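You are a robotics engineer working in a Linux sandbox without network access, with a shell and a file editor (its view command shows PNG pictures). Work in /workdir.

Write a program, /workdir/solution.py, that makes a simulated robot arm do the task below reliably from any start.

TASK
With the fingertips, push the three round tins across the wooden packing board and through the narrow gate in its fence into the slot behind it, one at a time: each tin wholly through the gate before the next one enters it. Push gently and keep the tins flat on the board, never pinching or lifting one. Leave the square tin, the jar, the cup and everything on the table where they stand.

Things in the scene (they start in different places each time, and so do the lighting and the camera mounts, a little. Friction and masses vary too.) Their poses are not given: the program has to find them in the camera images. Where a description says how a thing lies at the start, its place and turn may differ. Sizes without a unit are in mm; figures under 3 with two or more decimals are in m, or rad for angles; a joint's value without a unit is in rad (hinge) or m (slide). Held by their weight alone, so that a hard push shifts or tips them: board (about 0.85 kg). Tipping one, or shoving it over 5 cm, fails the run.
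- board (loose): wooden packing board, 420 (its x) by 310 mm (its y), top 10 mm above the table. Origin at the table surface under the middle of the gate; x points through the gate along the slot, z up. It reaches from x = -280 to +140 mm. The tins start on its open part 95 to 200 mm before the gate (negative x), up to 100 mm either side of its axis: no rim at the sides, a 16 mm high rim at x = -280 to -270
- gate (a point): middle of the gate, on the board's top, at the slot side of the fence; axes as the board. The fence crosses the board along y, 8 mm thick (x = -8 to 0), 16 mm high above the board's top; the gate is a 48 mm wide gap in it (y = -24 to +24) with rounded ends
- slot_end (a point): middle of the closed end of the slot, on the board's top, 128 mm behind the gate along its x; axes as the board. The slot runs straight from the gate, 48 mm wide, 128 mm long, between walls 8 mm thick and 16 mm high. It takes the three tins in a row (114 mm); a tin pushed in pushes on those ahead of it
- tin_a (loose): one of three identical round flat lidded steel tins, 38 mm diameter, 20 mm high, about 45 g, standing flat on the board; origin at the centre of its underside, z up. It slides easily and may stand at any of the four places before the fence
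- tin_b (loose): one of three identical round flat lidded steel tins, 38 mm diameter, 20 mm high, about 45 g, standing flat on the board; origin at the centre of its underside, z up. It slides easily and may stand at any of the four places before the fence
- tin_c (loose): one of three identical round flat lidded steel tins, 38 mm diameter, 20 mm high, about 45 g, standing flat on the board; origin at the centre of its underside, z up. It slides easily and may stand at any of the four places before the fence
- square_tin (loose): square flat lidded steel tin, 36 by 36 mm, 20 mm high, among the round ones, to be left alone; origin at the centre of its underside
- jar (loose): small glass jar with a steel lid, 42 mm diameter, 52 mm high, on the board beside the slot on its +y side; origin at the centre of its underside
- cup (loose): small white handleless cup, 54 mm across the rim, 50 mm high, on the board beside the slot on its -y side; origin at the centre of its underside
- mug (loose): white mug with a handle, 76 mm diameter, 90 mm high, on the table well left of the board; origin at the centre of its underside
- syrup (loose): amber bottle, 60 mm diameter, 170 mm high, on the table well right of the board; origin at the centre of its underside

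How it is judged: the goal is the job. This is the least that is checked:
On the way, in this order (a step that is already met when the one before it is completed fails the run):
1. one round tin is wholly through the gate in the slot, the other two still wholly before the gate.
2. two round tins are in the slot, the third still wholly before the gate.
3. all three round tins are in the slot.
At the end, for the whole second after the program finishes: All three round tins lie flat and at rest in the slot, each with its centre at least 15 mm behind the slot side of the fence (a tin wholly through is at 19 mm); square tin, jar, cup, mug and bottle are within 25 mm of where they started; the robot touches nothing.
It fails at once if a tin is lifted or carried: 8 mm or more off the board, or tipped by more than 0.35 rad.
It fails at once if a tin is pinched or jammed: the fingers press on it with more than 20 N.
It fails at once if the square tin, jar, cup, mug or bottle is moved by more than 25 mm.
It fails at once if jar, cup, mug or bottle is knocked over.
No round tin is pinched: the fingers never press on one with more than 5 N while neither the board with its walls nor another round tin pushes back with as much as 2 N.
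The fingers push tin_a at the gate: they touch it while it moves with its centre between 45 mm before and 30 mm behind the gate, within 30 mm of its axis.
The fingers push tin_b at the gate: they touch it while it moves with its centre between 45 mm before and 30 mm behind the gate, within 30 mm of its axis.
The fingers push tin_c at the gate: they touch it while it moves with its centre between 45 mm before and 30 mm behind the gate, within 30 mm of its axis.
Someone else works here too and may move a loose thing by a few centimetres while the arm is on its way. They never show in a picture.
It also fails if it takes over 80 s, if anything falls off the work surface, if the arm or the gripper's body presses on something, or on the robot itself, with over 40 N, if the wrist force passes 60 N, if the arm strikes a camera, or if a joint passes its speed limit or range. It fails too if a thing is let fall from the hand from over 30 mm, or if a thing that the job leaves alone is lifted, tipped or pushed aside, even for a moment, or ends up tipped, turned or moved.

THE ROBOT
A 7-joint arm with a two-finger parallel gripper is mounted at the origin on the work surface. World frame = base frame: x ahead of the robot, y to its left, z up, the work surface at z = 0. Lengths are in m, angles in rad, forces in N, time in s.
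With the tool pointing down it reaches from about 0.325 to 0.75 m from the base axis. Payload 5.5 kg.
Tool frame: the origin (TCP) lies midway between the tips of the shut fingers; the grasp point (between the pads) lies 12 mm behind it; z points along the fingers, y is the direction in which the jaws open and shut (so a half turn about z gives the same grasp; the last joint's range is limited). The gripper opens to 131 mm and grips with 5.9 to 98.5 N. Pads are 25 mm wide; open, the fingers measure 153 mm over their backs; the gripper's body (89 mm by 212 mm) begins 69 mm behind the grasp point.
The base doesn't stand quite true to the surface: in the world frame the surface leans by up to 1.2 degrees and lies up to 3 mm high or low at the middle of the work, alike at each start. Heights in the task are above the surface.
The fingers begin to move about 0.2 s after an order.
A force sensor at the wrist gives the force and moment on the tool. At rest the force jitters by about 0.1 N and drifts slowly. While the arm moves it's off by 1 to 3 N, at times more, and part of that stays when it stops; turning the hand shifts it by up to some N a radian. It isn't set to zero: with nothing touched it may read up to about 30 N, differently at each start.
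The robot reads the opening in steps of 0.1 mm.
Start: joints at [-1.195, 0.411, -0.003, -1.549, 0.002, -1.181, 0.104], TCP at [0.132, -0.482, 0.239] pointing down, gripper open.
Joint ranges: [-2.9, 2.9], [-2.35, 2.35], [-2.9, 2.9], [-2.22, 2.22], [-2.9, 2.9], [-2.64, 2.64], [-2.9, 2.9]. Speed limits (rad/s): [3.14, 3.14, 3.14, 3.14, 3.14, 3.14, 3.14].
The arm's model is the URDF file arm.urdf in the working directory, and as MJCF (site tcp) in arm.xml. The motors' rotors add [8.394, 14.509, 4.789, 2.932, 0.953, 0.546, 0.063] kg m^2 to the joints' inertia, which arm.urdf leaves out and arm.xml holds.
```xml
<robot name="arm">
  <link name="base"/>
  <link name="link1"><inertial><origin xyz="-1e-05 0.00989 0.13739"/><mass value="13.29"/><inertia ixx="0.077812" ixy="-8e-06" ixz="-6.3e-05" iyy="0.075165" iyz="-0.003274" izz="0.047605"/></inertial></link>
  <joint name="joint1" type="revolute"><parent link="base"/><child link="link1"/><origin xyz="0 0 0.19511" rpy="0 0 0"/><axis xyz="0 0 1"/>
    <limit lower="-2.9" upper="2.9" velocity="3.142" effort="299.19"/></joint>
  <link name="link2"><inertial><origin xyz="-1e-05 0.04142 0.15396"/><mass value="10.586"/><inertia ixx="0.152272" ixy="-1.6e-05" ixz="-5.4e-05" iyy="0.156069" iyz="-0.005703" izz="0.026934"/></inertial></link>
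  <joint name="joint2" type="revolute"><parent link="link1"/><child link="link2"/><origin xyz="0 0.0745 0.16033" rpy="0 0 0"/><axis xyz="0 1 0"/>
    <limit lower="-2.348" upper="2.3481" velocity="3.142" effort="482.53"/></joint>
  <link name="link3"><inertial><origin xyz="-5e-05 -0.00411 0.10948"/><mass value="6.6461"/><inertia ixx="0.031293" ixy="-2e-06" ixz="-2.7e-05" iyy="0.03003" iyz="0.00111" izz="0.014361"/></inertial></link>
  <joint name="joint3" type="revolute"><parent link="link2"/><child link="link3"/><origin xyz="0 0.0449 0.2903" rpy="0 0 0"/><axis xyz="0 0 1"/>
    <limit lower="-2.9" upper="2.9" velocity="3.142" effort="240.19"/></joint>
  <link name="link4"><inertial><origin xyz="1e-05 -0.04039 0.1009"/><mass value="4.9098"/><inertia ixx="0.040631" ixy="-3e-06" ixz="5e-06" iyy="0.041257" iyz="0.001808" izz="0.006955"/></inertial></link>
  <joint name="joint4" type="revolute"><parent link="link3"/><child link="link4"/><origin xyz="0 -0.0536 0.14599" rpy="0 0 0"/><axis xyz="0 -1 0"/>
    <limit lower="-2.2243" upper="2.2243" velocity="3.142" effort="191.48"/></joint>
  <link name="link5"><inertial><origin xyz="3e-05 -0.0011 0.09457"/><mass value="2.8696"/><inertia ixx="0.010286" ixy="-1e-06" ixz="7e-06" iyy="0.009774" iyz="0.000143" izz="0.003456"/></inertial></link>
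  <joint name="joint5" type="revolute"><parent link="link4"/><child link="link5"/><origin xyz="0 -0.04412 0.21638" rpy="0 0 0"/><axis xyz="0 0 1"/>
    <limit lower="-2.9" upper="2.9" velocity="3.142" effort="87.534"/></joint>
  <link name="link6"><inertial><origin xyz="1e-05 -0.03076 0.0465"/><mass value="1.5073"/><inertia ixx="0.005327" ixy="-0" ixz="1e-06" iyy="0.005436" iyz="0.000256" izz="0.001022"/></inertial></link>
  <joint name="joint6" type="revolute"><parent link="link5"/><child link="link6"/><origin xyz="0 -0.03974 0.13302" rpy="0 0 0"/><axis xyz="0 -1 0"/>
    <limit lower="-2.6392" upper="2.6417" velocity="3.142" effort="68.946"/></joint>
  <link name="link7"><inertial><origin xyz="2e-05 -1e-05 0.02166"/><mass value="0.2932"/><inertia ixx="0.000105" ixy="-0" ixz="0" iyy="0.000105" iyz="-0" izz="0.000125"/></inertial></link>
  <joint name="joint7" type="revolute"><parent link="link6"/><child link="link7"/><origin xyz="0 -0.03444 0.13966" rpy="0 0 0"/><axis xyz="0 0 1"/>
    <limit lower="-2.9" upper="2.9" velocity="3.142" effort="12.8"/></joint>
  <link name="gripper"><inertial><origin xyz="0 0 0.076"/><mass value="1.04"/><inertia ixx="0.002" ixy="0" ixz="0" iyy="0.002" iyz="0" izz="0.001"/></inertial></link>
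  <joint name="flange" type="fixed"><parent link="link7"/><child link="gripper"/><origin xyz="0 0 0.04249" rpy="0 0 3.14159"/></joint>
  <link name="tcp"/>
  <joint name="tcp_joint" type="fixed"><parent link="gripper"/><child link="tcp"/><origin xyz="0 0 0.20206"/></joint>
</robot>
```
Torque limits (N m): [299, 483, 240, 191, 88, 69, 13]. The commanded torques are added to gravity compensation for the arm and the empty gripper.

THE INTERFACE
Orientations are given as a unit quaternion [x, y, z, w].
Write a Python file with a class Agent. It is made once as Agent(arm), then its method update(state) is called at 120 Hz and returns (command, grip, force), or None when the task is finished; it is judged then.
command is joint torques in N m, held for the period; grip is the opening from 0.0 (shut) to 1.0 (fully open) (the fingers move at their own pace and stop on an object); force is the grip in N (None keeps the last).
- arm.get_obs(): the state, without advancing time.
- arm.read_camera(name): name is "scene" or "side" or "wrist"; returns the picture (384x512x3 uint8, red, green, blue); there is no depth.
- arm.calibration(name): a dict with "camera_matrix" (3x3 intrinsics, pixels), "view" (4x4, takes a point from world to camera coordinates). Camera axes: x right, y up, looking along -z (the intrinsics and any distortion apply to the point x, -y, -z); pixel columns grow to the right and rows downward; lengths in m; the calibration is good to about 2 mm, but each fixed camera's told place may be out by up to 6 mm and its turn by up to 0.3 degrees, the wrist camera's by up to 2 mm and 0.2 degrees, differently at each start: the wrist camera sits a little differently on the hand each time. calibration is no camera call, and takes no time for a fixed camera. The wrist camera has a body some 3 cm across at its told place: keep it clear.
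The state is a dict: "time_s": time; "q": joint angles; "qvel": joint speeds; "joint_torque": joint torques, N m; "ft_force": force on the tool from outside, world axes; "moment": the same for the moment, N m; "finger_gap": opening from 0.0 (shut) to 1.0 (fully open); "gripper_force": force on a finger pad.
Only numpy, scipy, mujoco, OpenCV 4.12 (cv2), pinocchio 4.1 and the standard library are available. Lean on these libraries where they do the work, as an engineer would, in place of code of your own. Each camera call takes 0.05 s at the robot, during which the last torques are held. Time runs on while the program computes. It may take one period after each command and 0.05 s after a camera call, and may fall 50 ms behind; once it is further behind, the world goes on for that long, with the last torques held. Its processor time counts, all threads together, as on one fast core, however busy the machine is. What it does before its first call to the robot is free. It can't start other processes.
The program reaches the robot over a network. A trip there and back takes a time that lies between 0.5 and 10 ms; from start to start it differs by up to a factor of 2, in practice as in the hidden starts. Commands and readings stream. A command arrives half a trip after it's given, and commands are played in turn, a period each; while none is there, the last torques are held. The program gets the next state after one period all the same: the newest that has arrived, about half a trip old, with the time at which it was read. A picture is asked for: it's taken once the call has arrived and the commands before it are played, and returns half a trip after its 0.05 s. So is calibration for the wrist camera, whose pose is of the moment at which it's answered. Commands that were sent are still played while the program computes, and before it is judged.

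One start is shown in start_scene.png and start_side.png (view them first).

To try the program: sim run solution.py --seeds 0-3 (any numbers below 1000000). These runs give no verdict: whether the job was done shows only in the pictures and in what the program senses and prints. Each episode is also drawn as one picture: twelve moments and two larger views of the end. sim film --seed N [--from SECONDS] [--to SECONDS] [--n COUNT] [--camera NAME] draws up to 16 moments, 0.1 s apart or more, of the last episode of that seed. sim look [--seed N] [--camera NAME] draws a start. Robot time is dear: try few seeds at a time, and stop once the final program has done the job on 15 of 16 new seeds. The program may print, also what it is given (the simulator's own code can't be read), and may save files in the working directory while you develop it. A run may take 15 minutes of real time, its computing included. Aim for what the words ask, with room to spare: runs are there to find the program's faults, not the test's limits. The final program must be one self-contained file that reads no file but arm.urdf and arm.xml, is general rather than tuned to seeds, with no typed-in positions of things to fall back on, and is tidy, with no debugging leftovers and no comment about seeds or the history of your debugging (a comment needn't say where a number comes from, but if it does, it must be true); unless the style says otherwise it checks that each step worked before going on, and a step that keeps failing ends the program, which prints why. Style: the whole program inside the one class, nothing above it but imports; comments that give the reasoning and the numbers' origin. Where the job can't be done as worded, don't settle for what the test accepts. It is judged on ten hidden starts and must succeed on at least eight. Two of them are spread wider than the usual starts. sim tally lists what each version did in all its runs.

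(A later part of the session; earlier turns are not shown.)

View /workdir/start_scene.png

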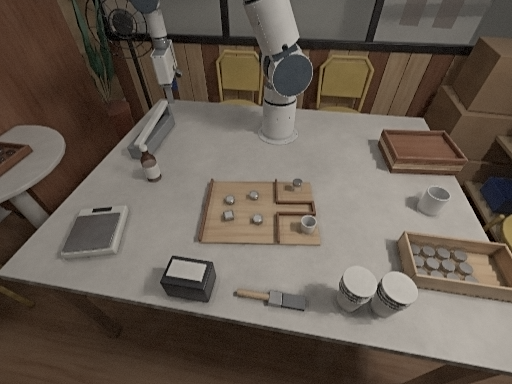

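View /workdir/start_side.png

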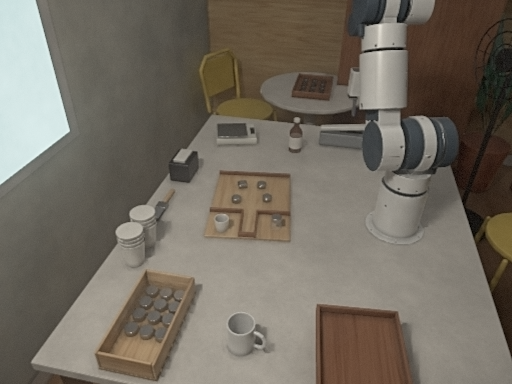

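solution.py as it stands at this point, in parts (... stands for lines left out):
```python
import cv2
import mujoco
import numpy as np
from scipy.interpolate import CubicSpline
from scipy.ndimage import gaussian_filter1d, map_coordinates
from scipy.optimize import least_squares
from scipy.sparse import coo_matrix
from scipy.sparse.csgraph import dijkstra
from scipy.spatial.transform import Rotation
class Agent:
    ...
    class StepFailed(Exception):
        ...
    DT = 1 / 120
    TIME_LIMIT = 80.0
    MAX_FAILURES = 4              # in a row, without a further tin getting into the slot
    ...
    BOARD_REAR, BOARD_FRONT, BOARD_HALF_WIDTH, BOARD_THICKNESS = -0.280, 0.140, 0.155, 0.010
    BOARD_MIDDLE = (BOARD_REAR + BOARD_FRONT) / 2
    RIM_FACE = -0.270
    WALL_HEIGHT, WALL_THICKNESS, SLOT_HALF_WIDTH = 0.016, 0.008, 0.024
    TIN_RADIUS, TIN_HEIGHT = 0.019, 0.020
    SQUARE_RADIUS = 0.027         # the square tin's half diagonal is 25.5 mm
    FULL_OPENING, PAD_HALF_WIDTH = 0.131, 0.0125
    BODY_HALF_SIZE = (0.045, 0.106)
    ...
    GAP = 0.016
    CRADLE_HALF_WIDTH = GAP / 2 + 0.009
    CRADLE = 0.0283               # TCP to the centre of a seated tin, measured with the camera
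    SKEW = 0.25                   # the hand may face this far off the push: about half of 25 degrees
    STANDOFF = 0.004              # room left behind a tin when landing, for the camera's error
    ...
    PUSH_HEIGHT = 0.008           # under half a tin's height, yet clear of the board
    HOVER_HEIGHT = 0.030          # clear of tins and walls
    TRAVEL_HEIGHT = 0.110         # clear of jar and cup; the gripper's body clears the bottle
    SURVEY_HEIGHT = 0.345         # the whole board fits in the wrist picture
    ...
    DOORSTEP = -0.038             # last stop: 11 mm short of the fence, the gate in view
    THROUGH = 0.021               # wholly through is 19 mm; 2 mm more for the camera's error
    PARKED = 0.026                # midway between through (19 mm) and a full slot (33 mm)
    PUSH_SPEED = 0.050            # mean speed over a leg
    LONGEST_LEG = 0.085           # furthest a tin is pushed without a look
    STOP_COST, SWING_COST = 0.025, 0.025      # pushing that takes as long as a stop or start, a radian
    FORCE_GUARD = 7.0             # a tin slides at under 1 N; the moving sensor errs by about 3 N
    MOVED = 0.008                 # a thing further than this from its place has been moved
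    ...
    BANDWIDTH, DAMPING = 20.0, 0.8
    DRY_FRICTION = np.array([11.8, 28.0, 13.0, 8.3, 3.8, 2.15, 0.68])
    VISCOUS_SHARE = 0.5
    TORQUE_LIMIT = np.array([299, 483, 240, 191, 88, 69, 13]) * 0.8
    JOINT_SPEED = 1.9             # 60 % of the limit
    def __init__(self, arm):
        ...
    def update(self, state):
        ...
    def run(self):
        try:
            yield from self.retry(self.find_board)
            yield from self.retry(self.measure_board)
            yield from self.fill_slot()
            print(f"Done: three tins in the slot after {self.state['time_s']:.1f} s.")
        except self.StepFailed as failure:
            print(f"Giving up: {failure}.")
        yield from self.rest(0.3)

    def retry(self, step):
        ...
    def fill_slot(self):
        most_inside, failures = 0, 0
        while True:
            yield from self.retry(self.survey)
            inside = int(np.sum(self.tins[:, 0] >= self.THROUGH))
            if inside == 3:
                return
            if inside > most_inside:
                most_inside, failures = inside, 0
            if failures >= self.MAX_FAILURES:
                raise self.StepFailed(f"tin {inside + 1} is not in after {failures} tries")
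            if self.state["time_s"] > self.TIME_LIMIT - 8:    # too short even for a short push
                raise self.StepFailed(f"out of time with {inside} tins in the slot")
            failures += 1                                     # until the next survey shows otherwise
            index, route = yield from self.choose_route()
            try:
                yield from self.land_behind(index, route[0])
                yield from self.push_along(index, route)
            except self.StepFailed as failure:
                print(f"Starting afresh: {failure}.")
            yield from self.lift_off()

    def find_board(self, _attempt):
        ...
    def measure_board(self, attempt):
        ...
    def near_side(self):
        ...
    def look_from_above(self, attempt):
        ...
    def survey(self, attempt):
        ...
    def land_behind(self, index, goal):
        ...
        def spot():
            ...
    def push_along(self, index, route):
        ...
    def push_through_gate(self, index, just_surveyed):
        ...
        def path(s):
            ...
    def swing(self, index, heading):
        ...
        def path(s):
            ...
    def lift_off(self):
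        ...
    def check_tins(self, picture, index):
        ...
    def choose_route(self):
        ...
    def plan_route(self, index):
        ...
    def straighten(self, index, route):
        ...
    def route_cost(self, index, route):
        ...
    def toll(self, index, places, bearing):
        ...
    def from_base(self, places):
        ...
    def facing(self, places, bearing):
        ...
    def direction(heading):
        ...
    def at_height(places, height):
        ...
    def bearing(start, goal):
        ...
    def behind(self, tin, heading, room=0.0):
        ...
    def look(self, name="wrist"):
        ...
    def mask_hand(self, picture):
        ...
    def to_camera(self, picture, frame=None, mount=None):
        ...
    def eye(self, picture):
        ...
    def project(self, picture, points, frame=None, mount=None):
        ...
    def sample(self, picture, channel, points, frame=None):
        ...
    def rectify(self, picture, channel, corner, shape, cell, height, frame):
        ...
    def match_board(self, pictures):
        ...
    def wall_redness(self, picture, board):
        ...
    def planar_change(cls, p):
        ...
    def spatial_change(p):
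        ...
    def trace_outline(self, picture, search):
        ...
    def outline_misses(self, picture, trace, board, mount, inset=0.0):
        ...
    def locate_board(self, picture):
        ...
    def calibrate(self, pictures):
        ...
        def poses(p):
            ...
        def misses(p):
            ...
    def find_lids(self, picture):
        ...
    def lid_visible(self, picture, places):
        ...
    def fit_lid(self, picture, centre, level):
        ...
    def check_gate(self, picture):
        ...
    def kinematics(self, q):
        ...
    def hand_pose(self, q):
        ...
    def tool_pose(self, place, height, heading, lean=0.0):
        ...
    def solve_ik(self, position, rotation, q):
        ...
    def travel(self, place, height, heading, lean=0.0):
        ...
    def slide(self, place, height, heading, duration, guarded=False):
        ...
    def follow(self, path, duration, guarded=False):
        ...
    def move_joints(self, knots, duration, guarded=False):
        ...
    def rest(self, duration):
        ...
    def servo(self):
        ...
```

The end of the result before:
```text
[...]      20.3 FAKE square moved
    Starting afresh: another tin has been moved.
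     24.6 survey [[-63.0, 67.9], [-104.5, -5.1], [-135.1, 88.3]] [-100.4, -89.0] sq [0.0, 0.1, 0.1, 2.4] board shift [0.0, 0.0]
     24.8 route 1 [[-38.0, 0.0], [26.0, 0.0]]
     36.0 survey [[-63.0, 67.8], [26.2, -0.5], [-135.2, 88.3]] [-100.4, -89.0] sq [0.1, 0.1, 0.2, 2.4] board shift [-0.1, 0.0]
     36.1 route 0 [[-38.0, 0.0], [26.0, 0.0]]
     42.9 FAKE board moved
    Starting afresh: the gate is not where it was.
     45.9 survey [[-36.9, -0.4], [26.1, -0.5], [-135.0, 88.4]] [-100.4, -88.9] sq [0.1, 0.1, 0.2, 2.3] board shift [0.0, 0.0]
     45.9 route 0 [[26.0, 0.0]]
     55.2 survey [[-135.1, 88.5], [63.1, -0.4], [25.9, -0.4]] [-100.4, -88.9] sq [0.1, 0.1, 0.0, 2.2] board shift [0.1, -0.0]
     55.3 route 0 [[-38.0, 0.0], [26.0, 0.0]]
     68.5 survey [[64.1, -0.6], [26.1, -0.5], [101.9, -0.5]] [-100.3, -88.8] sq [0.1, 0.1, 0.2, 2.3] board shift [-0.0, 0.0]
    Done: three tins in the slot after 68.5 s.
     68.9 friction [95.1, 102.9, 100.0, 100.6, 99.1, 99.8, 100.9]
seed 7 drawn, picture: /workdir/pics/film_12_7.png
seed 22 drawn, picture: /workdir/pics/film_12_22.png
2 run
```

```bash
cd /workdir; python - <<'E'
exec(open('dev/ed.py').read())
rep('''            yield from self.fill_slot()
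            print(f"Done: three tins in the slot after {self.state['time_s']:.1f} s.")
''','''            yield from self.fill_slot()
''')
rep('''        most_inside, failures = 0, 0
        while True:
            yield from self.retry(self.survey)
''','''        most_inside, failures, square_start = 0, 0, None
        while True:
            yield from self.retry(self.survey)
            square = self.board[:2] @ (*self.square, 0, 1)
            square_start = square if square_start is None else square_start
''')
rep('''            if inside == 3:
                return
''','''            if inside == 3:
                depths = ", ".join(f"{x * 1e3:.0f}" for x in np.sort(self.tins[:, 0]))
                print(f"Done: the tins are {depths} mm behind the gate; the square tin is "
                      f"{np.linalg.norm(square - square_start) * 1e3:.1f} mm from where it was first seen.")
                return
''')
save()
E
sed -n 1,400p solution.py
```

```bash
cd /workdir; sed -n '401,$p' solution.py; awk 'length>110' solution.py
```

```text
import cv2
import mujoco
import numpy as np
from scipy.interpolate import CubicSpline
from scipy.ndimage import gaussian_filter1d, map_coordinates
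from scipy.optimize import least_squares
from scipy.sparse import coo_matrix
from scipy.sparse.csgraph import dijkstra
from scipy.spatial.transform import Rotation


class Agent:
    """Pushes three round tins through the gate of a packing board.

    The fingers are held a little apart, much less than a tin's width, so their two front edges
    form a cradle: a tin pushed by it centres itself and cannot be gripped. The wrist camera sits
    on the pushing side of the hand and sees the tin and the way ahead.

    Each round: survey the board from above, plan a route for the easiest tin, and push it leg by
    leg with a look at every stop. Anything unexpected lifts the hand and starts a new round.

    The job is one generator that yields once per control period. Places are in the board's frame
    (origin at the gate on the board's top, x along the slot) unless named world; units are SI.
    """

    class StepFailed(Exception):
        """A step did not do what it should; the message says how."""

    DT = 1 / 120
    TIME_LIMIT = 80.0
    MAX_FAILURES = 4              # in a row, without a further tin getting into the slot

    # Sizes from the task description.
    BOARD_REAR, BOARD_FRONT, BOARD_HALF_WIDTH, BOARD_THICKNESS = -0.280, 0.140, 0.155, 0.010
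    BOARD_MIDDLE = (BOARD_REAR + BOARD_FRONT) / 2
    RIM_FACE = -0.270
    WALL_HEIGHT, WALL_THICKNESS, SLOT_HALF_WIDTH = 0.016, 0.008, 0.024
    TIN_RADIUS, TIN_HEIGHT = 0.019, 0.020
    SQUARE_RADIUS = 0.027         # the square tin's half diagonal is 25.5 mm
    FULL_OPENING, PAD_HALF_WIDTH = 0.131, 0.0125
    BODY_HALF_SIZE = (0.045, 0.106)

    # The cradle. A 16 mm gap meets a tin 25 degrees either side of its back. The fingertips are
    # about 8 mm thick in the wrist picture, so they pass the 48 mm gate with 7 mm on each side.
    GAP = 0.016
    CRADLE_HALF_WIDTH = GAP / 2 + 0.009
    CRADLE = 0.0283               # TCP to the centre of a seated tin, measured with the camera
    SKEW = 0.25                   # the hand may face this far off the push: about half of 25 degrees
    STANDOFF = 0.004              # room left behind a tin when landing, for the camera's error

    # Heights of the fingertips above the board.
    PUSH_HEIGHT = 0.008           # under half a tin's height, yet clear of the board
    HOVER_HEIGHT = 0.030          # clear of tins and walls
    TRAVEL_HEIGHT = 0.110         # clear of jar and cup; the gripper's body clears the bottle
    SURVEY_HEIGHT = 0.345         # the whole board fits in the wrist picture

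    # Places of a tin's centre along the slot's axis.
    DOORSTEP = -0.038             # last stop: 11 mm short of the fence, the gate in view
    THROUGH = 0.021               # wholly through is 19 mm; 2 mm more for the camera's error
    PARKED = 0.026                # midway between through (19 mm) and a full slot (33 mm)

    PUSH_SPEED = 0.050            # mean speed over a leg
    LONGEST_LEG = 0.085           # furthest a tin is pushed without a look
    STOP_COST, SWING_COST = 0.025, 0.025      # pushing that takes as long as a stop or start, a radian
    FORCE_GUARD = 7.0             # a tin slides at under 1 N; the moving sensor errs by about 3 N
    MOVED = 0.008                 # a thing further than this from its place has been moved

    # Servo. The bandwidth is limited by the network's delay. Dry friction of joints 1, 2, 4, 6
    # and 7 was fitted to logged moves, that of 3 and 5 read from their breakaway torque; it is
    # refined while moving. The same fits gave a viscous part of about half the dry one per rad/s.
    BANDWIDTH, DAMPING = 20.0, 0.8
    DRY_FRICTION = np.array([11.8, 28.0, 13.0, 8.3, 3.8, 2.15, 0.68])
    VISCOUS_SHARE = 0.5
    TORQUE_LIMIT = np.array([299, 483, 240, 191, 88, 69, 13]) * 0.8
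    JOINT_SPEED = 1.9             # 60 % of the limit

    def __init__(self, arm):
        self.arm = arm
        self.model = mujoco.MjModel.from_xml_path("arm.xml")
        self.model.opt.gravity[:] = 0         # the robot compensates gravity itself
        self.data = mujoco.MjData(self.model)
        self.friction = self.DRY_FRICTION.copy()
        self.state = None
        self.q_ref, self.v_ref, self.a_ref = None, np.zeros(7), np.zeros(7)
        self.coasting = False
        self.board = np.eye(4)                # board to world
        self.mount = np.eye(4)                # correction to the wrist camera's told pose
        self.tins, self.square = np.zeros((0, 2)), None
        self.job = self.run()

    def update(self, state):
        self.state = state
        if self.q_ref is None:
            self.q_ref = np.array(state["q"])
        try:
            next(self.job)
        except StopIteration:
            return None
        return self.servo(), self.GAP / self.FULL_OPENING, 20.0

    # ------------------------------------------------------------------ the job

    def run(self):
        try:
            yield from self.retry(self.find_board)
            yield from self.retry(self.measure_board)
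            yield from self.fill_slot()
        except self.StepFailed as failure:
            print(f"Giving up: {failure}.")
        yield from self.rest(0.3)

    def retry(self, step):
        for attempt in range(self.MAX_FAILURES):
            try:
                return (yield from step(attempt))
            except self.StepFailed as failure:
                if attempt == self.MAX_FAILURES - 1:
                    raise
                print(f"Trying again: {failure}.")

    def fill_slot(self):
        most_inside, failures, square_start = 0, 0, None
        while True:
            yield from self.retry(self.survey)
            square = self.board[:2] @ (*self.square, 0, 1)
            square_start = square if square_start is None else square_start
            inside = int(np.sum(self.tins[:, 0] >= self.THROUGH))
            if inside == 3:
                depths = ", ".join(f"{x * 1e3:.0f}" for x in np.sort(self.tins[:, 0]))
                print(f"Done: the tins are {depths} mm behind the gate; the square tin is "
                      f"{np.linalg.norm(square - square_start) * 1e3:.1f} mm from where it was first seen.")
                return
            if inside > most_inside:
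                most_inside, failures = inside, 0
            if failures >= self.MAX_FAILURES:
                raise self.StepFailed(f"tin {inside + 1} is not in after {failures} tries")
            if self.state["time_s"] > self.TIME_LIMIT - 8:    # too short even for a short push
                raise self.StepFailed(f"out of time with {inside} tins in the slot")
            failures += 1                                     # until the next survey shows otherwise
            index, route = yield from self.choose_route()
            try:
                yield from self.land_behind(index, route[0])
                yield from self.push_along(index, route)
            except self.StepFailed as failure:
                print(f"Starting afresh: {failure}.")
            yield from self.lift_off()

    def find_board(self, _attempt):
        """Rough place of the board from the fixed cameras, up to a half turn."""
        pictures = []
        for name in ("scene", "side"):
            pictures.append((yield from self.look(name)))
        self.board = self.match_board(pictures)

    def measure_board(self, attempt):
        """Full pose of the board, with the table's height and lean, from three wrist pictures."""
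        above = yield from self.look_from_above(attempt)
        self.locate_board(above)
        # The outline is the same after a half turn; the walls are not.
        turned = self.board @ self.planar_change([2 * self.BOARD_MIDDLE, 0, np.pi])
        self.board = max(self.board, turned, key=lambda pose: self.wall_redness(above, pose))
        # Lower pictures fix the height by parallax; turned ones show up the camera's mount error.
        pictures, side = [above], self.near_side()
        for place, height, heading in (((-0.16, 0.0), 0.17, -0.6), ((-0.03, 0.02 * side), 0.20, 0.6)):
            yield from self.travel(place, height, heading * side)
            pictures.append((yield from self.look()))
        self.calibrate(pictures)

    def near_side(self):
        """Sign of y on the board's side nearer the robot."""
        return -np.sign(self.board[:2, 1] @ self.board[:2, 3])

    def look_from_above(self, attempt):
        """Picture of the whole board, its length along the picture's long side.

        The fingers hide only the near end of the fence. Leaning the hand outwards keeps the wrist
        within reach of a far board. Each further attempt looks from a little higher and aside.
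        """
        side = self.near_side()
        yield from self.travel((0.03 + 0.015 * attempt, 0.07 * side), self.SURVEY_HEIGHT + 0.015 * attempt,
                               -side * np.pi / 2, lean=0.15)
        return (yield from self.look())

    def survey(self, attempt):
        """Find the board and all four tins anew."""
        picture = yield from self.look_from_above(attempt)
        self.locate_board(picture)
        lids, squareness = self.find_lids(picture)
        if len(lids) != 4:
            raise self.StepFailed(f"{len(lids)} tins seen on the board instead of 4")
        order = np.argsort(squareness)
        # A 36 mm square's radius swings by nearly 3 mm four times a turn, a circle's not at all.
        if squareness[order[3]] - squareness[order[2]] < 0.0007:
            raise self.StepFailed("cannot tell the square tin from the round ones")
        self.tins, self.square = lids[order[:3]], lids[order[3]]
        if abs(self.state["finger_gap"] * self.FULL_OPENING - self.GAP) > 0.002:
            raise self.StepFailed("the fingers are not at their pushing gap")

    def land_behind(self, index, goal):
        """Bring the cradle down behind a tin, facing goal, with a look at two heights."""
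        bearing = 0.0 if goal[0] > 0 else self.bearing(self.tins[index], goal)
        heading = self.facing(self.tins[index], bearing)

        def spot():
            return self.behind(self.tins[index], heading, self.STANDOFF)

        yield from self.travel(spot(), self.TRAVEL_HEIGHT, heading)
        self.check_tins((yield from self.look()), index)
        yield from self.slide(spot(), self.HOVER_HEIGHT, heading, 0.8)
        self.check_tins((yield from self.look()), index)
        # Slowly, so that the force guard can stop the fingers on anything they cannot see.
        yield from self.slide(spot(), self.PUSH_HEIGHT, heading, 1.2, guarded=True)

    def push_along(self, index, route):
        """Push a tin through the route's corners, and on into the slot if it leads there."""
        for corner in route:
            if corner[0] > 0:
                yield from self.push_through_gate(index, just_surveyed=len(route) == 1)
                return
            start = self.tins[index].copy()
            bearing = self.bearing(start, corner)
            yield from self.swing(index, self.facing(start, bearing))
            length = np.linalg.norm(corner - start)
            legs = int(np.ceil(length / self.LONGEST_LEG))
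            for goal in np.linspace(start, corner, legs + 1)[1:]:
                heading = self.facing(goal, bearing)
                yield from self.slide(self.behind(goal, heading), self.PUSH_HEIGHT, heading,
                                      0.3 + length / legs / self.PUSH_SPEED, guarded=True)
                self.tins[index] = goal
                self.check_tins((yield from self.look()), index)

    def push_through_gate(self, index, just_surveyed):
        """Line the tin up on the gate and push it in. The gate is looked for again unless the
        hand comes straight from a survey."""
        yield from self.swing(index, 0.0)
        picture = yield from self.look()
        self.check_tins(picture, index)
        if not just_surveyed:
            self.check_gate(picture)
        if abs(self.tins[index, 1]) > self.MOVED:
            raise self.StepFailed("the tin is off the gate's axis")
        hand, _, start = self.hand_pose(self.q_ref)
        run, aside = self.behind((self.PARKED, 0.0), 0.0) - hand

        def path(s):
            # All sideways correction is made in the first 15 mm, before the tin is in the gate.
            done = np.sin(np.pi / 2 * min(1.0, s * run / 0.015)) ** 2
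            return hand + (s * run, done * aside), self.PUSH_HEIGHT, (1 - done) * start

        yield from self.follow(path, 0.6 + run / self.PUSH_SPEED, guarded=True)

    def swing(self, index, heading):
        """Turn the cradle about the tin's centre, backing off so as not to drag it."""
        hand, _, start = self.hand_pose(self.q_ref)
        if abs(heading - start) < 0.08:       # well within the cradle's 25 degrees
            return
        tin = self.tins[index]
        offset = hand - self.behind(tin, start)

        def path(s):
            angle = start + s * (heading - start)
            room = 0.002 * min(1.0, 4 * s)
            return self.behind(tin, angle, room) + (1 - s) * offset, self.PUSH_HEIGHT, angle

        yield from self.follow(path, 0.45 + 0.55 * abs(heading - start), guarded=True)

    def lift_off(self):
        """Back away from the tin, lest a rising finger tip it, and go straight up."""
        hand, height, heading = self.hand_pose(self.q_ref)
        if height < self.TIN_HEIGHT:
            hand = hand - 0.003 * self.direction(heading)
            yield from self.slide(hand, height + 0.002, heading, 0.3)
        if height < self.TRAVEL_HEIGHT - 0.01:
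            yield from self.slide(hand, self.TRAVEL_HEIGHT, heading, 0.7)

    def check_tins(self, picture, index):
        """Confirm that the tins in view are where they should be, and refine the pushed one."""
        lids, _ = self.find_lids(picture)
        known = np.vstack([self.tins, self.square])
        distance = np.linalg.norm(lids[:, None] - known, axis=2)
        if not len(lids) or distance[:, index].min() > self.MOVED:
            raise self.StepFailed("the tin is not in front of the fingers")
        rims = known[:, None] + self.SQUARE_RADIUS * self.direction(np.arange(8) * np.pi / 4)
        in_view = self.lid_visible(picture, rims).all(axis=1)
        strange = (distance.min(axis=1) > self.MOVED) & (lids[:, 0] < 0)
        missing = (distance.min(axis=0) > self.MOVED) & (known[:, 0] < 0) & in_view
        if strange.any() or missing.any():
            raise self.StepFailed("another tin has been moved")
        self.tins[index] = lids[distance[:, index].argmin()]

    # ------------------------------------------------------------------ routes

    def choose_route(self):
        """The tin that is cheapest to bring in, and the corners of its route.

        Taking a tin away only makes room for the rest, so the greedy choice never blocks them.
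        """
        parked = np.array([self.PARKED, 0.0])
        waiting = np.flatnonzero(self.tins[:, 0] < self.THROUGH)
        foremost = waiting[self.tins[waiting, 0].argmax()]
        x, y = self.tins[foremost]
        if x > self.DOORSTEP - 0.005 and abs(y) < self.MOVED:
            # A tin at or in the gate goes first, once there is room for the fingers behind it.
            if np.isfinite(self.toll(foremost, np.array([self.DOORSTEP, y]), 0.0)):
                return foremost, [parked]
            waiting = waiting[waiting != foremost]
        plans = [(np.inf, [], None)]
        for index in waiting:
            yield from self.rest(0.03)
            plans.append((*self.plan_route(index), index))
        cost, route, index = min(plans, key=lambda plan: plan[0])
        if not np.isfinite(cost):
            raise self.StepFailed("no tin has a free way to the gate")
        if np.allclose(route[-1], (self.DOORSTEP, 0.0)):
            route = self.straighten(index, route) + [parked]
        return index, route

    def plan_route(self, index):
        """Shortest roomy route of straight pushes to the doorstep, by Dijkstra on a 5 mm grid.

        A node is a place of the tin with the hand pushing or swinging at one of the grid's
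        headings, or lifted. A route that needs a lift ends there; the next round carries on.
        A tin that has no way in and bars the others' gets a route out of their way instead.
        Costs are in metres of free pushing.
        """
        cell = 0.005
        steps = [(4, 1), (3, 1), (2, 1), (3, 2), (1, 1), (2, 3), (1, 2), (1, 3), (1, 5), (0, 1), (-1, 3)]
        steps = np.array([(i, -j) for i, j in steps[::-1]] + [(1, 0)] + steps)
        headings = np.arctan2(steps[:, 1], steps[:, 0])
        xs = self.DOORSTEP + cell * np.arange(-41, 1)
        ys = cell * np.arange(-27, 28)
        places = np.stack(np.meshgrid(xs, ys, indexing="ij"), axis=-1)
        toll = np.stack([self.toll(index, places, heading) for heading in headings])

        pushing = np.arange(toll.size).reshape(toll.shape)
        swinging = pushing + toll.size
        lifted = pushing[0] + 2 * toll.size
        stop, lift = self.STOP_COST * toll, 7.0 * self.PUSH_SPEED      # a new round takes about 7 s
        edges = [(pushing, swinging, stop), (swinging, pushing, stop),
                 (pushing, lifted, lift), (lifted, pushing, stop)]
        turn = self.SWING_COST * np.diff(headings)[:, None, None] * (toll[1:] + toll[:-1]) / 2
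        edges += [(swinging[:-1], swinging[1:], turn), (swinging[1:], swinging[:-1], turn)]
        for k, (i, j) in enumerate(steps):
            here = k, slice(max(-i, 0), len(xs) - max(i, 0)), slice(max(-j, 0), len(ys) - max(j, 0))
            there = k, slice(max(i, 0), len(xs) - max(-i, 0)), slice(max(j, 0), len(ys) - max(-j, 0))
            length = cell * np.hypot(i, j)
            edges.append((pushing[here], pushing[there], length * (toll[here] + toll[there]) / 2))
        tail, head, cost = (np.concatenate([part.ravel() for part in parts])
                            for parts in zip(*(np.broadcast_arrays(*edge) for edge in edges)))
        free = np.isfinite(cost)
        graph = coo_matrix((cost[free], (tail[free], head[free])), shape=(lifted.max() + 1,) * 2)

        places = places.reshape(-1, 2)
        start, end = (np.linalg.norm(places - place, axis=1).argmin()
                      for place in (self.tins[index], (self.DOORSTEP, 0.0)))
        first, last = lifted.flat[start], pushing[len(steps) // 2].flat[end]
        total, previous = dijkstra(graph.tocsr(), indices=first, return_predecessors=True)
        # The lane is where the fingers stand behind a tin on the doorstep, widened by a tin.
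        off_lane = np.hypot(np.maximum(self.DOORSTEP - 0.04 - places[:, 0], 0), places[:, 1]) - 0.05
        if not np.isfinite(total[last]) and off_lane[start] < 0:
            aside = pushing.reshape(len(steps), -1)[:, (off_lane > 0.005) & (places[:, 0] < -0.06)].ravel()
            total[aside] += 100 + stop.flat[aside]            # only as a last resort
            last = aside[total[aside].argmin()]
            end = last % len(places)
        if not np.isfinite(total[last]):
            return np.inf, []
        nodes = [last]
        while previous[nodes[0]] != first:
            nodes.insert(0, previous[nodes[0]])
        corners = [start]
        for node in nodes:
            if node >= toll.size and node % len(places) != corners[-1]:
                corners.append(node % len(places))
            if node >= 2 * toll.size:
                break
        else:
            if corners[-1] != end or len(corners) == 1:
                corners.append(end)
        return total[last], list(places[corners[1:]])

    def straighten(self, index, route):
        """Drop the corners that only the grid's few headings called for."""
        while len(route) > 1:
            shorter = min((route[:k] + route[k + 1:] for k in range(len(route) - 1)),
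                          key=lambda corners: self.route_cost(index, corners))
            if self.route_cost(index, shorter) >= self.route_cost(index, route):
                break
            route = shorter
        return route

    def route_cost(self, index, route):
        """Cost of a route to the doorstep at any headings, reckoned as on the grid."""
        corners = [self.tins[index], *route]
        bearings = [self.bearing(a, b) for a, b in zip(corners, corners[1:])] + [0.0]
        cost = self.STOP_COST * self.toll(index, corners[0], bearings[0])
        for start, end, bearing, onward in zip(corners, corners[1:], bearings, bearings[1:]):
            push = self.toll(index, np.linspace(start, end, 40), bearing).mean()
            swing = self.toll(index, end, np.linspace(bearing, onward, 12)).mean()
            cost += (push * np.linalg.norm(end - start)
                     + swing * (2 * self.STOP_COST + self.SWING_COST * abs(onward - bearing)))
```

```text
        return cost

    def toll(self, index, places, bearing):
        """Cost factor of pushing a tin at these places along a bearing; inf where barred."""
        heading = self.facing(places, bearing)
        ahead, left = self.direction(heading), self.direction(heading + np.pi / 2)
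        hand = self.behind(places, heading, self.STANDOFF / 2)
        half_length = self.PAD_HALF_WIDTH + self.STANDOFF / 2
        extent = half_length * abs(ahead[..., 0]) + self.CRADLE_HALF_WIDTH * abs(left[..., 0])
        room = np.minimum(hand[..., 0] - extent - self.RIM_FACE,
                          -self.WALL_THICKNESS - hand[..., 0] - extent)
        others = [(tin, self.TIN_RADIUS + 0.002) for tin in np.delete(self.tins, index, axis=0)]
        for centre, radius in others + [(self.square, self.SQUARE_RADIUS)]:
            along = np.maximum(abs(np.sum((centre - hand) * ahead, axis=-1)) - half_length, 0)
            across = np.maximum(abs(np.sum((centre - hand) * left, axis=-1)) - self.CRADLE_HALF_WIDTH, 0)
            # A tin that already stands too close to its neighbour may still be pushed away.
            apart = min(radius + self.TIN_RADIUS, np.linalg.norm(self.tins[index] - centre) - 0.005)
            room = np.minimum(np.minimum(room, np.hypot(along, across) - radius),
                              np.linalg.norm(places - centre, axis=-1) - apart)
        # Less than 14 mm of room costs ever more, and so does a skewed hand.
        skew = abs(heading - bearing) / self.SKEW
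        toll = 1 + (np.maximum(0.014 - room, 0) / 0.003) ** 2 + skew
        # Keep the gripper's body over the board where possible: the bottle stands beyond the rim.
        body = self.BODY_HALF_SIZE[0] * abs(ahead[..., 0]) + self.BODY_HALF_SIZE[1] * abs(left[..., 0])
        toll = toll + (np.maximum(self.BOARD_REAR - hand[..., 0] + body, 0) / 0.015) ** 2
        reach, _ = self.from_base(hand)
        return np.where((room > 0.001) & (skew < 1) & (reach > 0.28) & (reach < 0.79), toll, np.inf)

    def from_base(self, places):
        """Distance from the base's axis, and the heading that points straight away from it."""
        outward = places + self.board[:2, :2].T @ self.board[:2, 3]
        return np.linalg.norm(outward, axis=-1), np.arctan2(outward[..., 1], outward[..., 0])

    def facing(self, places, bearing):
        """The hand's heading for a push along a bearing: the same, if the last joint allows it."""
        reach, outward = self.from_base(self.behind(places, bearing))
        # How far round from outward solve_ik can turn the hand at each reach, less a margin.
        most = np.interp(reach, (0.34, 0.38, 0.45, 0.68, 0.73), (2.45, 2.8, 3.1, 3.15, 3.05))
        return np.clip(bearing, outward - 2.7, outward + most)

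    @staticmethod
    def direction(heading):
        return np.stack([np.cos(heading), np.sin(heading)], axis=-1)

    @staticmethod
    def at_height(places, height):
        return np.concatenate([places, np.full((*places.shape[:-1], 1), height)], axis=-1)

    @staticmethod
    def bearing(start, goal):
        return np.arctan2(goal[1] - start[1], goal[0] - start[0])

    def behind(self, tin, heading, room=0.0):
        """Place of the TCP when the cradle is behind a tin."""
        return tin - (self.CRADLE + room) * self.direction(heading)

    # ------------------------------------------------------------------ vision

    def look(self, name="wrist"):
        """Take a picture at rest and derive what the detectors need from it."""
        yield from self.rest(0.15)
        rgb = self.arm.read_camera(name).astype(np.float32)
        calibration = self.arm.calibration(name)
        red, green, blue = cv2.split(rgb)
        picture = {
            "lens": np.asarray(calibration["camera_matrix"]) @ np.diag([1, -1, -1]) @ np.eye(3, 4),
            "view": np.asarray(calibration["view"]),
            "on_wrist": name == "wrist",
            # Wood is warmer than steel and table; over the brightness, that holds in shadow too.
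            "chroma": red - blue,
            "warmth": (red - blue) / (red + green + blue + 10),
            # The walls' wood is red-brown, the board's yellow-brown.
            "redness": red - 2 * green + blue,
            "clear": np.ones_like(red),
        }
        if picture["on_wrist"]:
            self.mask_hand(picture)
        return picture

    def mask_hand(self, picture):
        """Mark the fingers and the gripper's body, as boxes drawn round them in a wrist picture."""
        position, rotation, _ = self.kinematics(self.state["q"])
        half_gap = self.state["finger_gap"] * self.FULL_OPENING / 2
        fingers = [(x, side * (half_gap + back), z) for x in (-0.013, 0.012) for side in (-1, 1)
                   for back, z in ((0.010, 0.0), (0.015, -0.065))]
        body = [(x, y, -0.065) for x in (-0.06, 0.016) for y in (-0.11, 0.11)]
        for corners in (fingers, body):
            pixels = self.project(picture, np.array(corners) @ rotation.T + position, frame=np.eye(4))
            cv2.fillConvexPoly(picture["clear"], cv2.convexHull(pixels.astype(np.int32)), 0)

    def to_camera(self, picture, frame=None, mount=None):
        """Transform into the camera's axes from a frame, by default the board's."""
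        view = picture["view"] @ (self.board if frame is None else frame)
        return (self.mount if mount is None else mount) @ view if picture["on_wrist"] else view

    def eye(self, picture):
        return np.linalg.inv(self.to_camera(picture))[:3, 3]

    def project(self, picture, points, frame=None, mount=None):
        matrix = picture["lens"] @ self.to_camera(picture, frame, mount)
        pixels = points @ matrix[:, :3].T + matrix[:, 3]
        return pixels[..., :2] / pixels[..., 2:]

    def sample(self, picture, channel, points, frame=None):
        pixels = self.project(picture, points, frame)
        return map_coordinates(picture[channel], [pixels[..., 1], pixels[..., 0]], order=1)

    def rectify(self, picture, channel, corner, shape, cell, height, frame):
        """Top view of a level plane: rows along the frame's x, columns along its y."""
        grid = np.array([[0, cell, corner[0]], [cell, 0, corner[1]], [0, 0, height], [0, 0, 1]])
        homography = picture["lens"] @ self.to_camera(picture, frame) @ grid
        return cv2.warpPerspective(picture[channel], homography, shape[::-1],
                                   flags=cv2.INTER_LINEAR | cv2.WARP_INVERSE_MAP)

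    def match_board(self, pictures):
        """Search the table in front of the arm for a board-sized patch of wood with a bare border."""
        cell, corner, shape = 0.008, np.array([-0.05, -0.8]), (140, 200)
        wood = np.minimum(*(self.rectify(picture, "warmth", corner, shape, cell,
                                         self.BOARD_THICKNESS, np.eye(4)) for picture in pictures))
        wood = np.clip(wood, 0, 0.15)         # so that warmer woods score no higher
        half = 38                             # cells: covers the board's half diagonal and border
        x, y = np.mgrid[-half:half + 1, -half:half + 1] * cell
        best = (-1.0, None, None)
        for yaw in np.radians(np.arange(0, 180, 4)):
            outside = np.maximum(
                abs(x * np.cos(yaw) + y * np.sin(yaw)) - (self.BOARD_FRONT - self.BOARD_MIDDLE),
                abs(y * np.cos(yaw) - x * np.sin(yaw)) - self.BOARD_HALF_WIDTH)
            inner, border = outside < 0, (outside >= 0) & (outside < 0.035)
            template = (inner / inner.sum() - border / border.sum()).astype(np.float32)
            _, score, _, (column, row) = cv2.minMaxLoc(cv2.matchTemplate(wood, template, cv2.TM_CCORR))
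            if score > best[0]:
                best = (score, yaw, corner + cell * (np.array([row, column]) + half))
        score, yaw, middle = best
        if score < 0.04:
            raise self.StepFailed("the board is not to be seen")
        pose = self.planar_change([*(middle - self.BOARD_MIDDLE * self.direction(yaw)), yaw])
        pose[2, 3] = self.BOARD_THICKNESS
        return pose

    def wall_redness(self, picture, board):
        """Mean redness where the fence and the slot's walls would be with the board so placed."""
        half = self.WALL_THICKNESS / 2
        walls = [place for side in (-1, 1) for s in np.linspace(0.04, 0.11, 20)
                 for place in ((-half, side * s), (s, side * (self.SLOT_HALF_WIDTH + half)))]
        return self.sample(picture, "redness", self.at_height(np.array(walls), self.WALL_HEIGHT), board).mean()

    @classmethod
    def planar_change(cls, p):
        return cls.spatial_change([p[0], p[1], 0, 0, 0, p[2]])

    @staticmethod
    def spatial_change(p):
        change = np.eye(4)
        change[:3, :3], change[:3, 3] = Rotation.from_rotvec(p[3:]).as_matrix(), p[:3]
        return change

    def trace_outline(self, picture, search):
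        """Points of the board's outline, their outward normals, and the pixels they are seen at."""
        eye = self.eye(picture)
        xs = [x for x in np.arange(-0.255, 0.13, 0.01) if abs(x) > 0.025]     # not the fence's ends
        ys = np.arange(-0.14, 0.141, 0.01)
        table = np.array([(x, side * self.BOARD_HALF_WIDTH, 0, 0, side, 0) for x in xs for side in (-1, 1)]
                         + [(self.BOARD_REAR, y, self.WALL_HEIGHT, -1, 0, 0) for y in ys]
                         + [(self.BOARD_FRONT, y, 0, 1, 0, 0) for y in ys if abs(y) > 0.045])
        points, normals = table[:, :3], table[:, 3:]
        # Seen from outside, the outline is the lower edge of the board's side.
        points[np.sum((eye - points) * normals, axis=1) > 0, 2] = -self.BOARD_THICKNESS
        offsets = np.linspace(-search, search, 81)
        lines = points[:, None] + offsets[:, None] * normals[:, None]
        clear = self.sample(picture, "clear", lines) > 0.99
        # Chroma falls from wood to table. Smooth over 1.5 mm and skip the edge of the visible part.
        sigma = max(0.0015 / (offsets[1] - offsets[0]), 1.0)
        fall = -gaussian_filter1d(self.sample(picture, "chroma", lines), sigma, order=1, mode="nearest")
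        fall *= sigma * (gaussian_filter1d(clear.astype(float), sigma, mode="nearest") > 0.995)
        peak = fall.argmax(axis=1)
        good = (fall.max(axis=1) > 2.0) & (peak > 0) & (peak < len(offsets) - 1)
        if good.sum() < 20:
            raise self.StepFailed("too little of the board's outline is to be seen")
        pixels = self.project(picture, lines[np.arange(len(lines)), peak])
        return points[good], normals[good], pixels[good]

    def outline_misses(self, picture, trace, board, mount, inset=0.0):
        """Distance in pixels of each traced point from the board's projected edge."""
        points, normals, pixels = trace
        points = points - inset * normals
        start = self.project(picture, points, board, mount)
        edge = self.project(picture, points + 0.01 * np.cross(normals, (0, 0, 1)), board, mount) - start
        miss = pixels - start
        return (edge[:, 0] * miss[:, 1] - edge[:, 1] * miss[:, 0]) / np.hypot(*edge.T)

    def locate_board(self, picture):
        """Slide the board in its plane onto its outline, searching ever closer to the edges."""
        before = self.board
        for search, loss in ((0.06, "soft_l1"), (0.015, "cauchy"), (0.006, "cauchy")):
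            trace = self.trace_outline(picture, search)
            fit = least_squares(
                lambda p: self.outline_misses(picture, trace, self.board @ self.planar_change(p), self.mount),
                np.zeros(3), loss=loss, x_scale=0.01, max_nfev=25, ftol=1e-4)
            self.board = self.board @ self.planar_change(fit.x)
        # Until the table's lean is known, a true edge can be a few pixels off.
        ends, agree = trace[1][:, 0] != 0, abs(fit.fun) < 3.5
        if agree.mean() < 0.7 or min(agree[ends].sum(), agree[~ends].sum()) < 12:
            self.board = before
            raise self.StepFailed("the outline seen does not fit the board")

    def calibrate(self, pictures):
        """Fit the board's full pose and the wrist camera's mount to outlines in several pictures.

        The last unknown is how far inside the true edge the colour is seen to change.
        """
        # Spreads: the table's lean and the mount's error are about half their stated bounds.
        spread = np.array([0.05, 0.05, 0.005, 0.012, 0.012, 0.1] + [0.001] * 3 + [0.002] * 3 + [0.0007])
        traces = [self.trace_outline(picture, 0.010) for picture in pictures]

        def poses(p):
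            return self.board @ self.spatial_change(p[:6]), self.spatial_change(p[6:12])

        def misses(p):
            board, mount = poses(p)
            return np.concatenate([self.outline_misses(picture, trace, board, mount, p[12])
                                   for picture, trace in zip(pictures, traces)] + [0.6 * p / spread])

        fit = least_squares(misses, np.zeros(13), loss="soft_l1", x_scale=0.002, max_nfev=25, ftol=1e-4)
        if np.mean(abs(fit.fun) < 1.0) < 0.8 or np.any(abs(fit.x[6:]) > 4 * spread[6:]):
            raise self.StepFailed("the pictures of the board disagree")
        self.board, self.mount = poses(fit.x)

    def find_lids(self, picture):
        """Centres of the tins in view, and how square each is. Lids are grey patches in the wood."""
        cell, corner, shape = 0.001, np.array([self.RIM_FACE, -0.15]), (400, 300)
        warmth = self.rectify(picture, "warmth", corner, shape, cell, self.TIN_HEIGHT, self.board)
        clear = self.lid_visible(picture, corner + cell * np.moveaxis(np.indices(shape), 0, -1))
        if clear.sum() < 5000:
            raise self.StepFailed("the board is out of view")
        level = 0.55 * np.median(warmth[clear])       # about midway between steel and wood
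        steel = cv2.morphologyEx(((warmth < level) & clear).astype(np.uint8), cv2.MORPH_CLOSE,
                                 np.ones((3, 3), np.uint8))
        depth = cv2.distanceTransform(steel, cv2.DIST_L2, 5)
        lids, squareness = [], []
        while depth.max() > 12:               # mm: two thirds of a lid's radius
            _, _, _, (column, row) = cv2.minMaxLoc(depth)
            cv2.circle(depth, (column, row), 26, 0, -1)
            centre = corner + cell * np.array([row, column])
            if centre[0] > -0.015 and abs(centre[1]) > 0.015:      # jar or cup
                continue
            lid = self.fit_lid(picture, centre, level)
            if lid is not None:
                lids.append(lid[0])
                squareness.append(lid[1])
        return np.reshape(lids, (-1, 2)), np.array(squareness)

    def lid_visible(self, picture, places):
        """Whether a lid at these places would be in plain view, with the board's wood behind it."""
        eye = self.eye(picture)
        backdrop = eye[1] + (places[..., 1] - eye[1]) * eye[2] / (eye[2] - self.TIN_HEIGHT)
        clear = self.sample(picture, "clear", self.at_height(places, self.TIN_HEIGHT)) > 0.99
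        return clear & (abs(backdrop) < self.BOARD_HALF_WIDTH - 0.003)

    def fit_lid(self, picture, centre, level):
        """Centre and squareness of a lid from its radius all round, or None if it is no lid."""
        eye = self.eye(picture)
        angles = np.linspace(0, 2 * np.pi, 48, endpoint=False)
        rays = self.direction(angles)
        radii = np.arange(0.010, 0.032, 0.00025)
        for _ in range(2):
            points = self.at_height(centre + radii[:, None] * rays[:, None], self.TIN_HEIGHT)
            first = (self.sample(picture, "warmth", points) > level).argmax(axis=1)
            good = (first > 0) & self.lid_visible(picture, centre + radii[first, None] * rays)
            if good.sum() < 26:
                return None
            # Towards the camera the tin's side shows below the lid. How much of it looks grey
            # rather than mirroring the wood is fitted, drawn weakly towards a third.
            side = np.maximum(rays @ (eye[:2] - centre) * self.TIN_HEIGHT / eye[2], 0)
            terms = np.column_stack([rays, np.ones(len(rays)), np.cos(4 * angles), np.sin(4 * angles), side])
            terms = np.vstack([terms[good], [0, 0, 0, 0, 0, 0.004]])
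            radius = np.append(radii[first[good]], 0.004 / 3)
            weight = np.ones(len(radius))
            for _ in range(5):
                p = np.linalg.lstsq(terms * weight[:, None], radius * weight, rcond=None)[0]
                weight = 1 / np.sqrt(1 + ((terms @ p - radius) / 0.001) ** 2)
            centre = centre + p[:2]
        return (centre, np.hypot(p[3], p[4])) if 0.015 < p[2] < 0.024 else None

    def check_gate(self, picture):
        """Confirm in a close picture that the fence (for x) and the slot's walls (for y) lie where
        they were surveyed."""
        shifts = np.arange(-0.012, 0.0121, 0.0005)
        half = self.WALL_THICKNESS / 2
        band = np.concatenate([[-half - 0.002, half + 0.002], np.linspace(-half, half, 9)])
        fence = [(-half, side * y) for side in (-1, 1) for y in np.linspace(0.04, 0.09, 20)]
        slot = [(x, side * (self.SLOT_HALF_WIDTH + half)) for side in (-1, 1)
                for x in np.linspace(0.006, 0.026, 20)]
        for middles, across in ((fence, (1, 0)), (slot, (0, 1))):
            places = np.array(middles)[:, None, None] + (shifts[:, None] + band)[..., None] * across
            redness = self.sample(picture, "redness", self.at_height(places, self.WALL_HEIGHT)).mean(axis=0)
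            score = redness[:, 2:].mean(axis=1) - redness[:, :2].mean(axis=1)
            # A wall stands out by 5 grey levels or more; 3 mm is well within the gate's 5 mm play.
            if abs(shifts[score.argmax()]) > 0.003 or score.max() < 2.0:
                raise self.StepFailed("the gate is not where it was")

    # ------------------------------------------------------------------ motion

    def kinematics(self, q):
        """World position, rotation and Jacobian of the TCP."""
        self.data.qpos[:] = q
        mujoco.mj_kinematics(self.model, self.data)
        mujoco.mj_comPos(self.model, self.data)
        jacobian = np.zeros((6, 7))
        mujoco.mj_jacSite(self.model, self.data, jacobian[:3], jacobian[3:], 0)
        return self.data.site_xpos[0].copy(), self.data.site_xmat[0].reshape(3, 3).copy(), jacobian

    def hand_pose(self, q):
        """Place, height and heading of the fingertips on the board."""
        position, rotation, _ = self.kinematics(q)
        local = self.board[:3, :3].T @ (position - self.board[:3, 3])
        ahead = self.board[:3, :3].T @ rotation[:, 0]
        return local[:2], local[2], np.arctan2(ahead[1], ahead[0])

    def tool_pose(self, place, height, heading, lean=0.0):
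        """World pose of the tool, its camera side facing heading, pointing down or ahead by lean.

        At the ends of the arm's reach the tool also tips a little, so that the wrist, 0.38 m
        above the fingertips, need not go as far.
        """
        reach, outward = self.from_base(place)
        tip = 0.0 if lean else (reach - np.clip(reach, 0.34, 0.73)) / 0.38
        turn = (Rotation.from_rotvec(tip * np.append(self.direction(outward - np.pi / 2), 0))
                * Rotation.from_euler("ZYX", (heading, -lean, np.pi)))
        return (self.board @ (*place, height, 1))[:3], self.board[:3, :3] @ turn.as_matrix()

    def solve_ik(self, position, rotation, q):
        """Joint angles for a tool pose. The elbow stays upright unless a joint nears its stop."""
        q, limit = q.copy(), self.model.jnt_range[:, 1]
        for _ in range(60):
            at, turned, jacobian = self.kinematics(q)
            error = np.append(position - at, cv2.Rodrigues(rotation @ turned.T)[0])
            barrier = np.exp(np.minimum((abs(q) - limit + 0.25) / 0.12, 4.0))
            slope, curvature = 0.3 * barrier * np.sign(q), 0.3 * barrier / 0.12
            slope[2] += q[2]
            curvature[2] += 1
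            system = np.block([[np.diag(curvature + 0.05), jacobian.T], [jacobian, -1e-9 * np.eye(6)]])
            step = np.linalg.solve(system, np.append(-slope, error))[:7]
            q += step * min(1.0, 0.3 / (abs(step).max() + 1e-12))
            if abs(step).max() < 2e-4:
                break
        if abs(error).max() > 1e-3 or np.any(abs(q) > limit - 0.04):
            raise self.StepFailed("a pose is out of the arm's reach")
        return q

    def travel(self, place, height, heading, lean=0.0):
        """Quick move high above everything. Straight in joint space, which arcs round the base."""
        position, rotation = self.tool_pose(place, height, heading, lean)
        # Start the search facing the place, with the last joint on the right turn.
        guess = self.q_ref.copy()
        guess[0], guess[2], guess[4] = np.arctan2(position[1], position[0]), 0.0, 0.0
        guess[6] = np.clip(self.from_base(place)[1] - heading, -2.5, 2.5)
        goal = self.solve_ik(position, rotation, guess)
        yield from self.move_joints([goal], 0.7 + 0.45 * abs(goal - self.q_ref).max())

    def slide(self, place, height, heading, duration, guarded=False):
        """Straight move of the fingertips."""
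        start = self.hand_pose(self.q_ref)
        yield from self.follow(lambda s: [a + s * (b - a) for a, b in zip(start, (place, height, heading))],
                               duration, guarded)

    def follow(self, path, duration, guarded=False):
        """Move along path(s), which gives place, height and heading for s from 0 to 1."""
        knots = [self.q_ref]
        for s in np.linspace(0, 1, 9)[1:]:
            knots.append(self.solve_ik(*self.tool_pose(*path(s)), knots[-1]))
        yield from self.move_joints(knots[1:], duration, guarded)

    def move_joints(self, knots, duration, guarded=False):
        """Minimum-jerk move through joint postures. A guarded one stops at an unexpected force."""
        spline = CubicSpline(np.linspace(0, 1, len(knots) + 1), [self.q_ref, *knots])
        # A minimum-jerk move peaks at 1.875 times its mean speed.
        duration = max(duration, 1.875 * abs(spline(np.linspace(0, 1, 20), 1)).max() / self.JOINT_SPEED)
        u = np.linspace(0, 1, int(duration / self.DT) + 2)[1:, None]
        duration = len(u) * self.DT
        s = (10 * u ** 3 - 15 * u ** 4 + 6 * u ** 5)[:, 0]
        rate = 30 * u ** 2 * (1 - u) ** 2 / duration
        acceleration = 60 * u * (1 - u) * (1 - 2 * u) / duration ** 2
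        tangent = spline(s, 1)
        samples = zip(spline(s), tangent * rate, spline(s, 2) * rate ** 2 + tangent * acceleration)
        # The force sensor is never zeroed, so only its change during the move counts.
        baseline, force = np.array(self.state["ft_force"]), np.zeros(3)
        self.coasting = False
        for self.q_ref, self.v_ref, self.a_ref in samples:
            yield
            force += 0.4 * (self.state["ft_force"] - baseline - force)
            if guarded and np.linalg.norm(force) > self.FORCE_GUARD:
                self.q_ref, self.v_ref, self.a_ref = np.array(self.state["q"]), np.zeros(7), np.zeros(7)
                raise self.StepFailed("the fingers met something firm")

    def rest(self, duration):
        """Settle, then drop the torques: while a picture or a plan holds up the program, the
        joints' friction keeps the arm stiller than a stale command would."""
        for _ in range(int(duration / self.DT)):
            yield
        self.coasting = True
        yield

    def servo(self):
        """Computed torque plus friction. No integrator: it would only hunt against stiction."""
        if self.coasting:
            return np.zeros(7)
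        error, speed_error = self.q_ref - self.state["q"], self.v_ref - self.state["qvel"]
        correction = self.BANDWIDTH ** 2 * error + 2 * self.DAMPING * self.BANDWIDTH * speed_error
        self.data.qpos[:], self.data.qvel[:] = self.state["q"], self.v_ref
        mujoco.mj_forward(self.model, self.data)
        feedback, feedforward = np.zeros(7), np.zeros(7)
        mujoco.mj_mulM(self.model, self.data, feedback, correction)
        mujoco.mj_mulM(self.model, self.data, feedforward, self.a_ref)
        # Whatever feedback a moving joint steadily needs is friction not yet allowed for.
        moving = np.sign(self.v_ref) * (abs(self.v_ref) > 0.03)
        self.friction = np.clip(self.friction + 1.5 * self.DT * moving * feedback,
                                0.5 * self.DRY_FRICTION, 1.6 * self.DRY_FRICTION)
        # A joint at rest is nudged towards its goal with less than its friction, so it can't chatter.
        sense = np.clip(self.v_ref / 0.004 + 0.7 * np.tanh(error / 0.0008), -1, 1)
        friction = self.friction * (sense + self.VISCOUS_SHARE * self.v_ref)
        torque = feedback + feedforward + friction + self.data.qfrc_bias
        return np.clip(torque, -self.TORQUE_LIMIT, self.TORQUE_LIMIT)
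        return self.sample(picture, "redness", self.at_height(np.array(walls), self.WALL_HEIGHT), board).mean()
```

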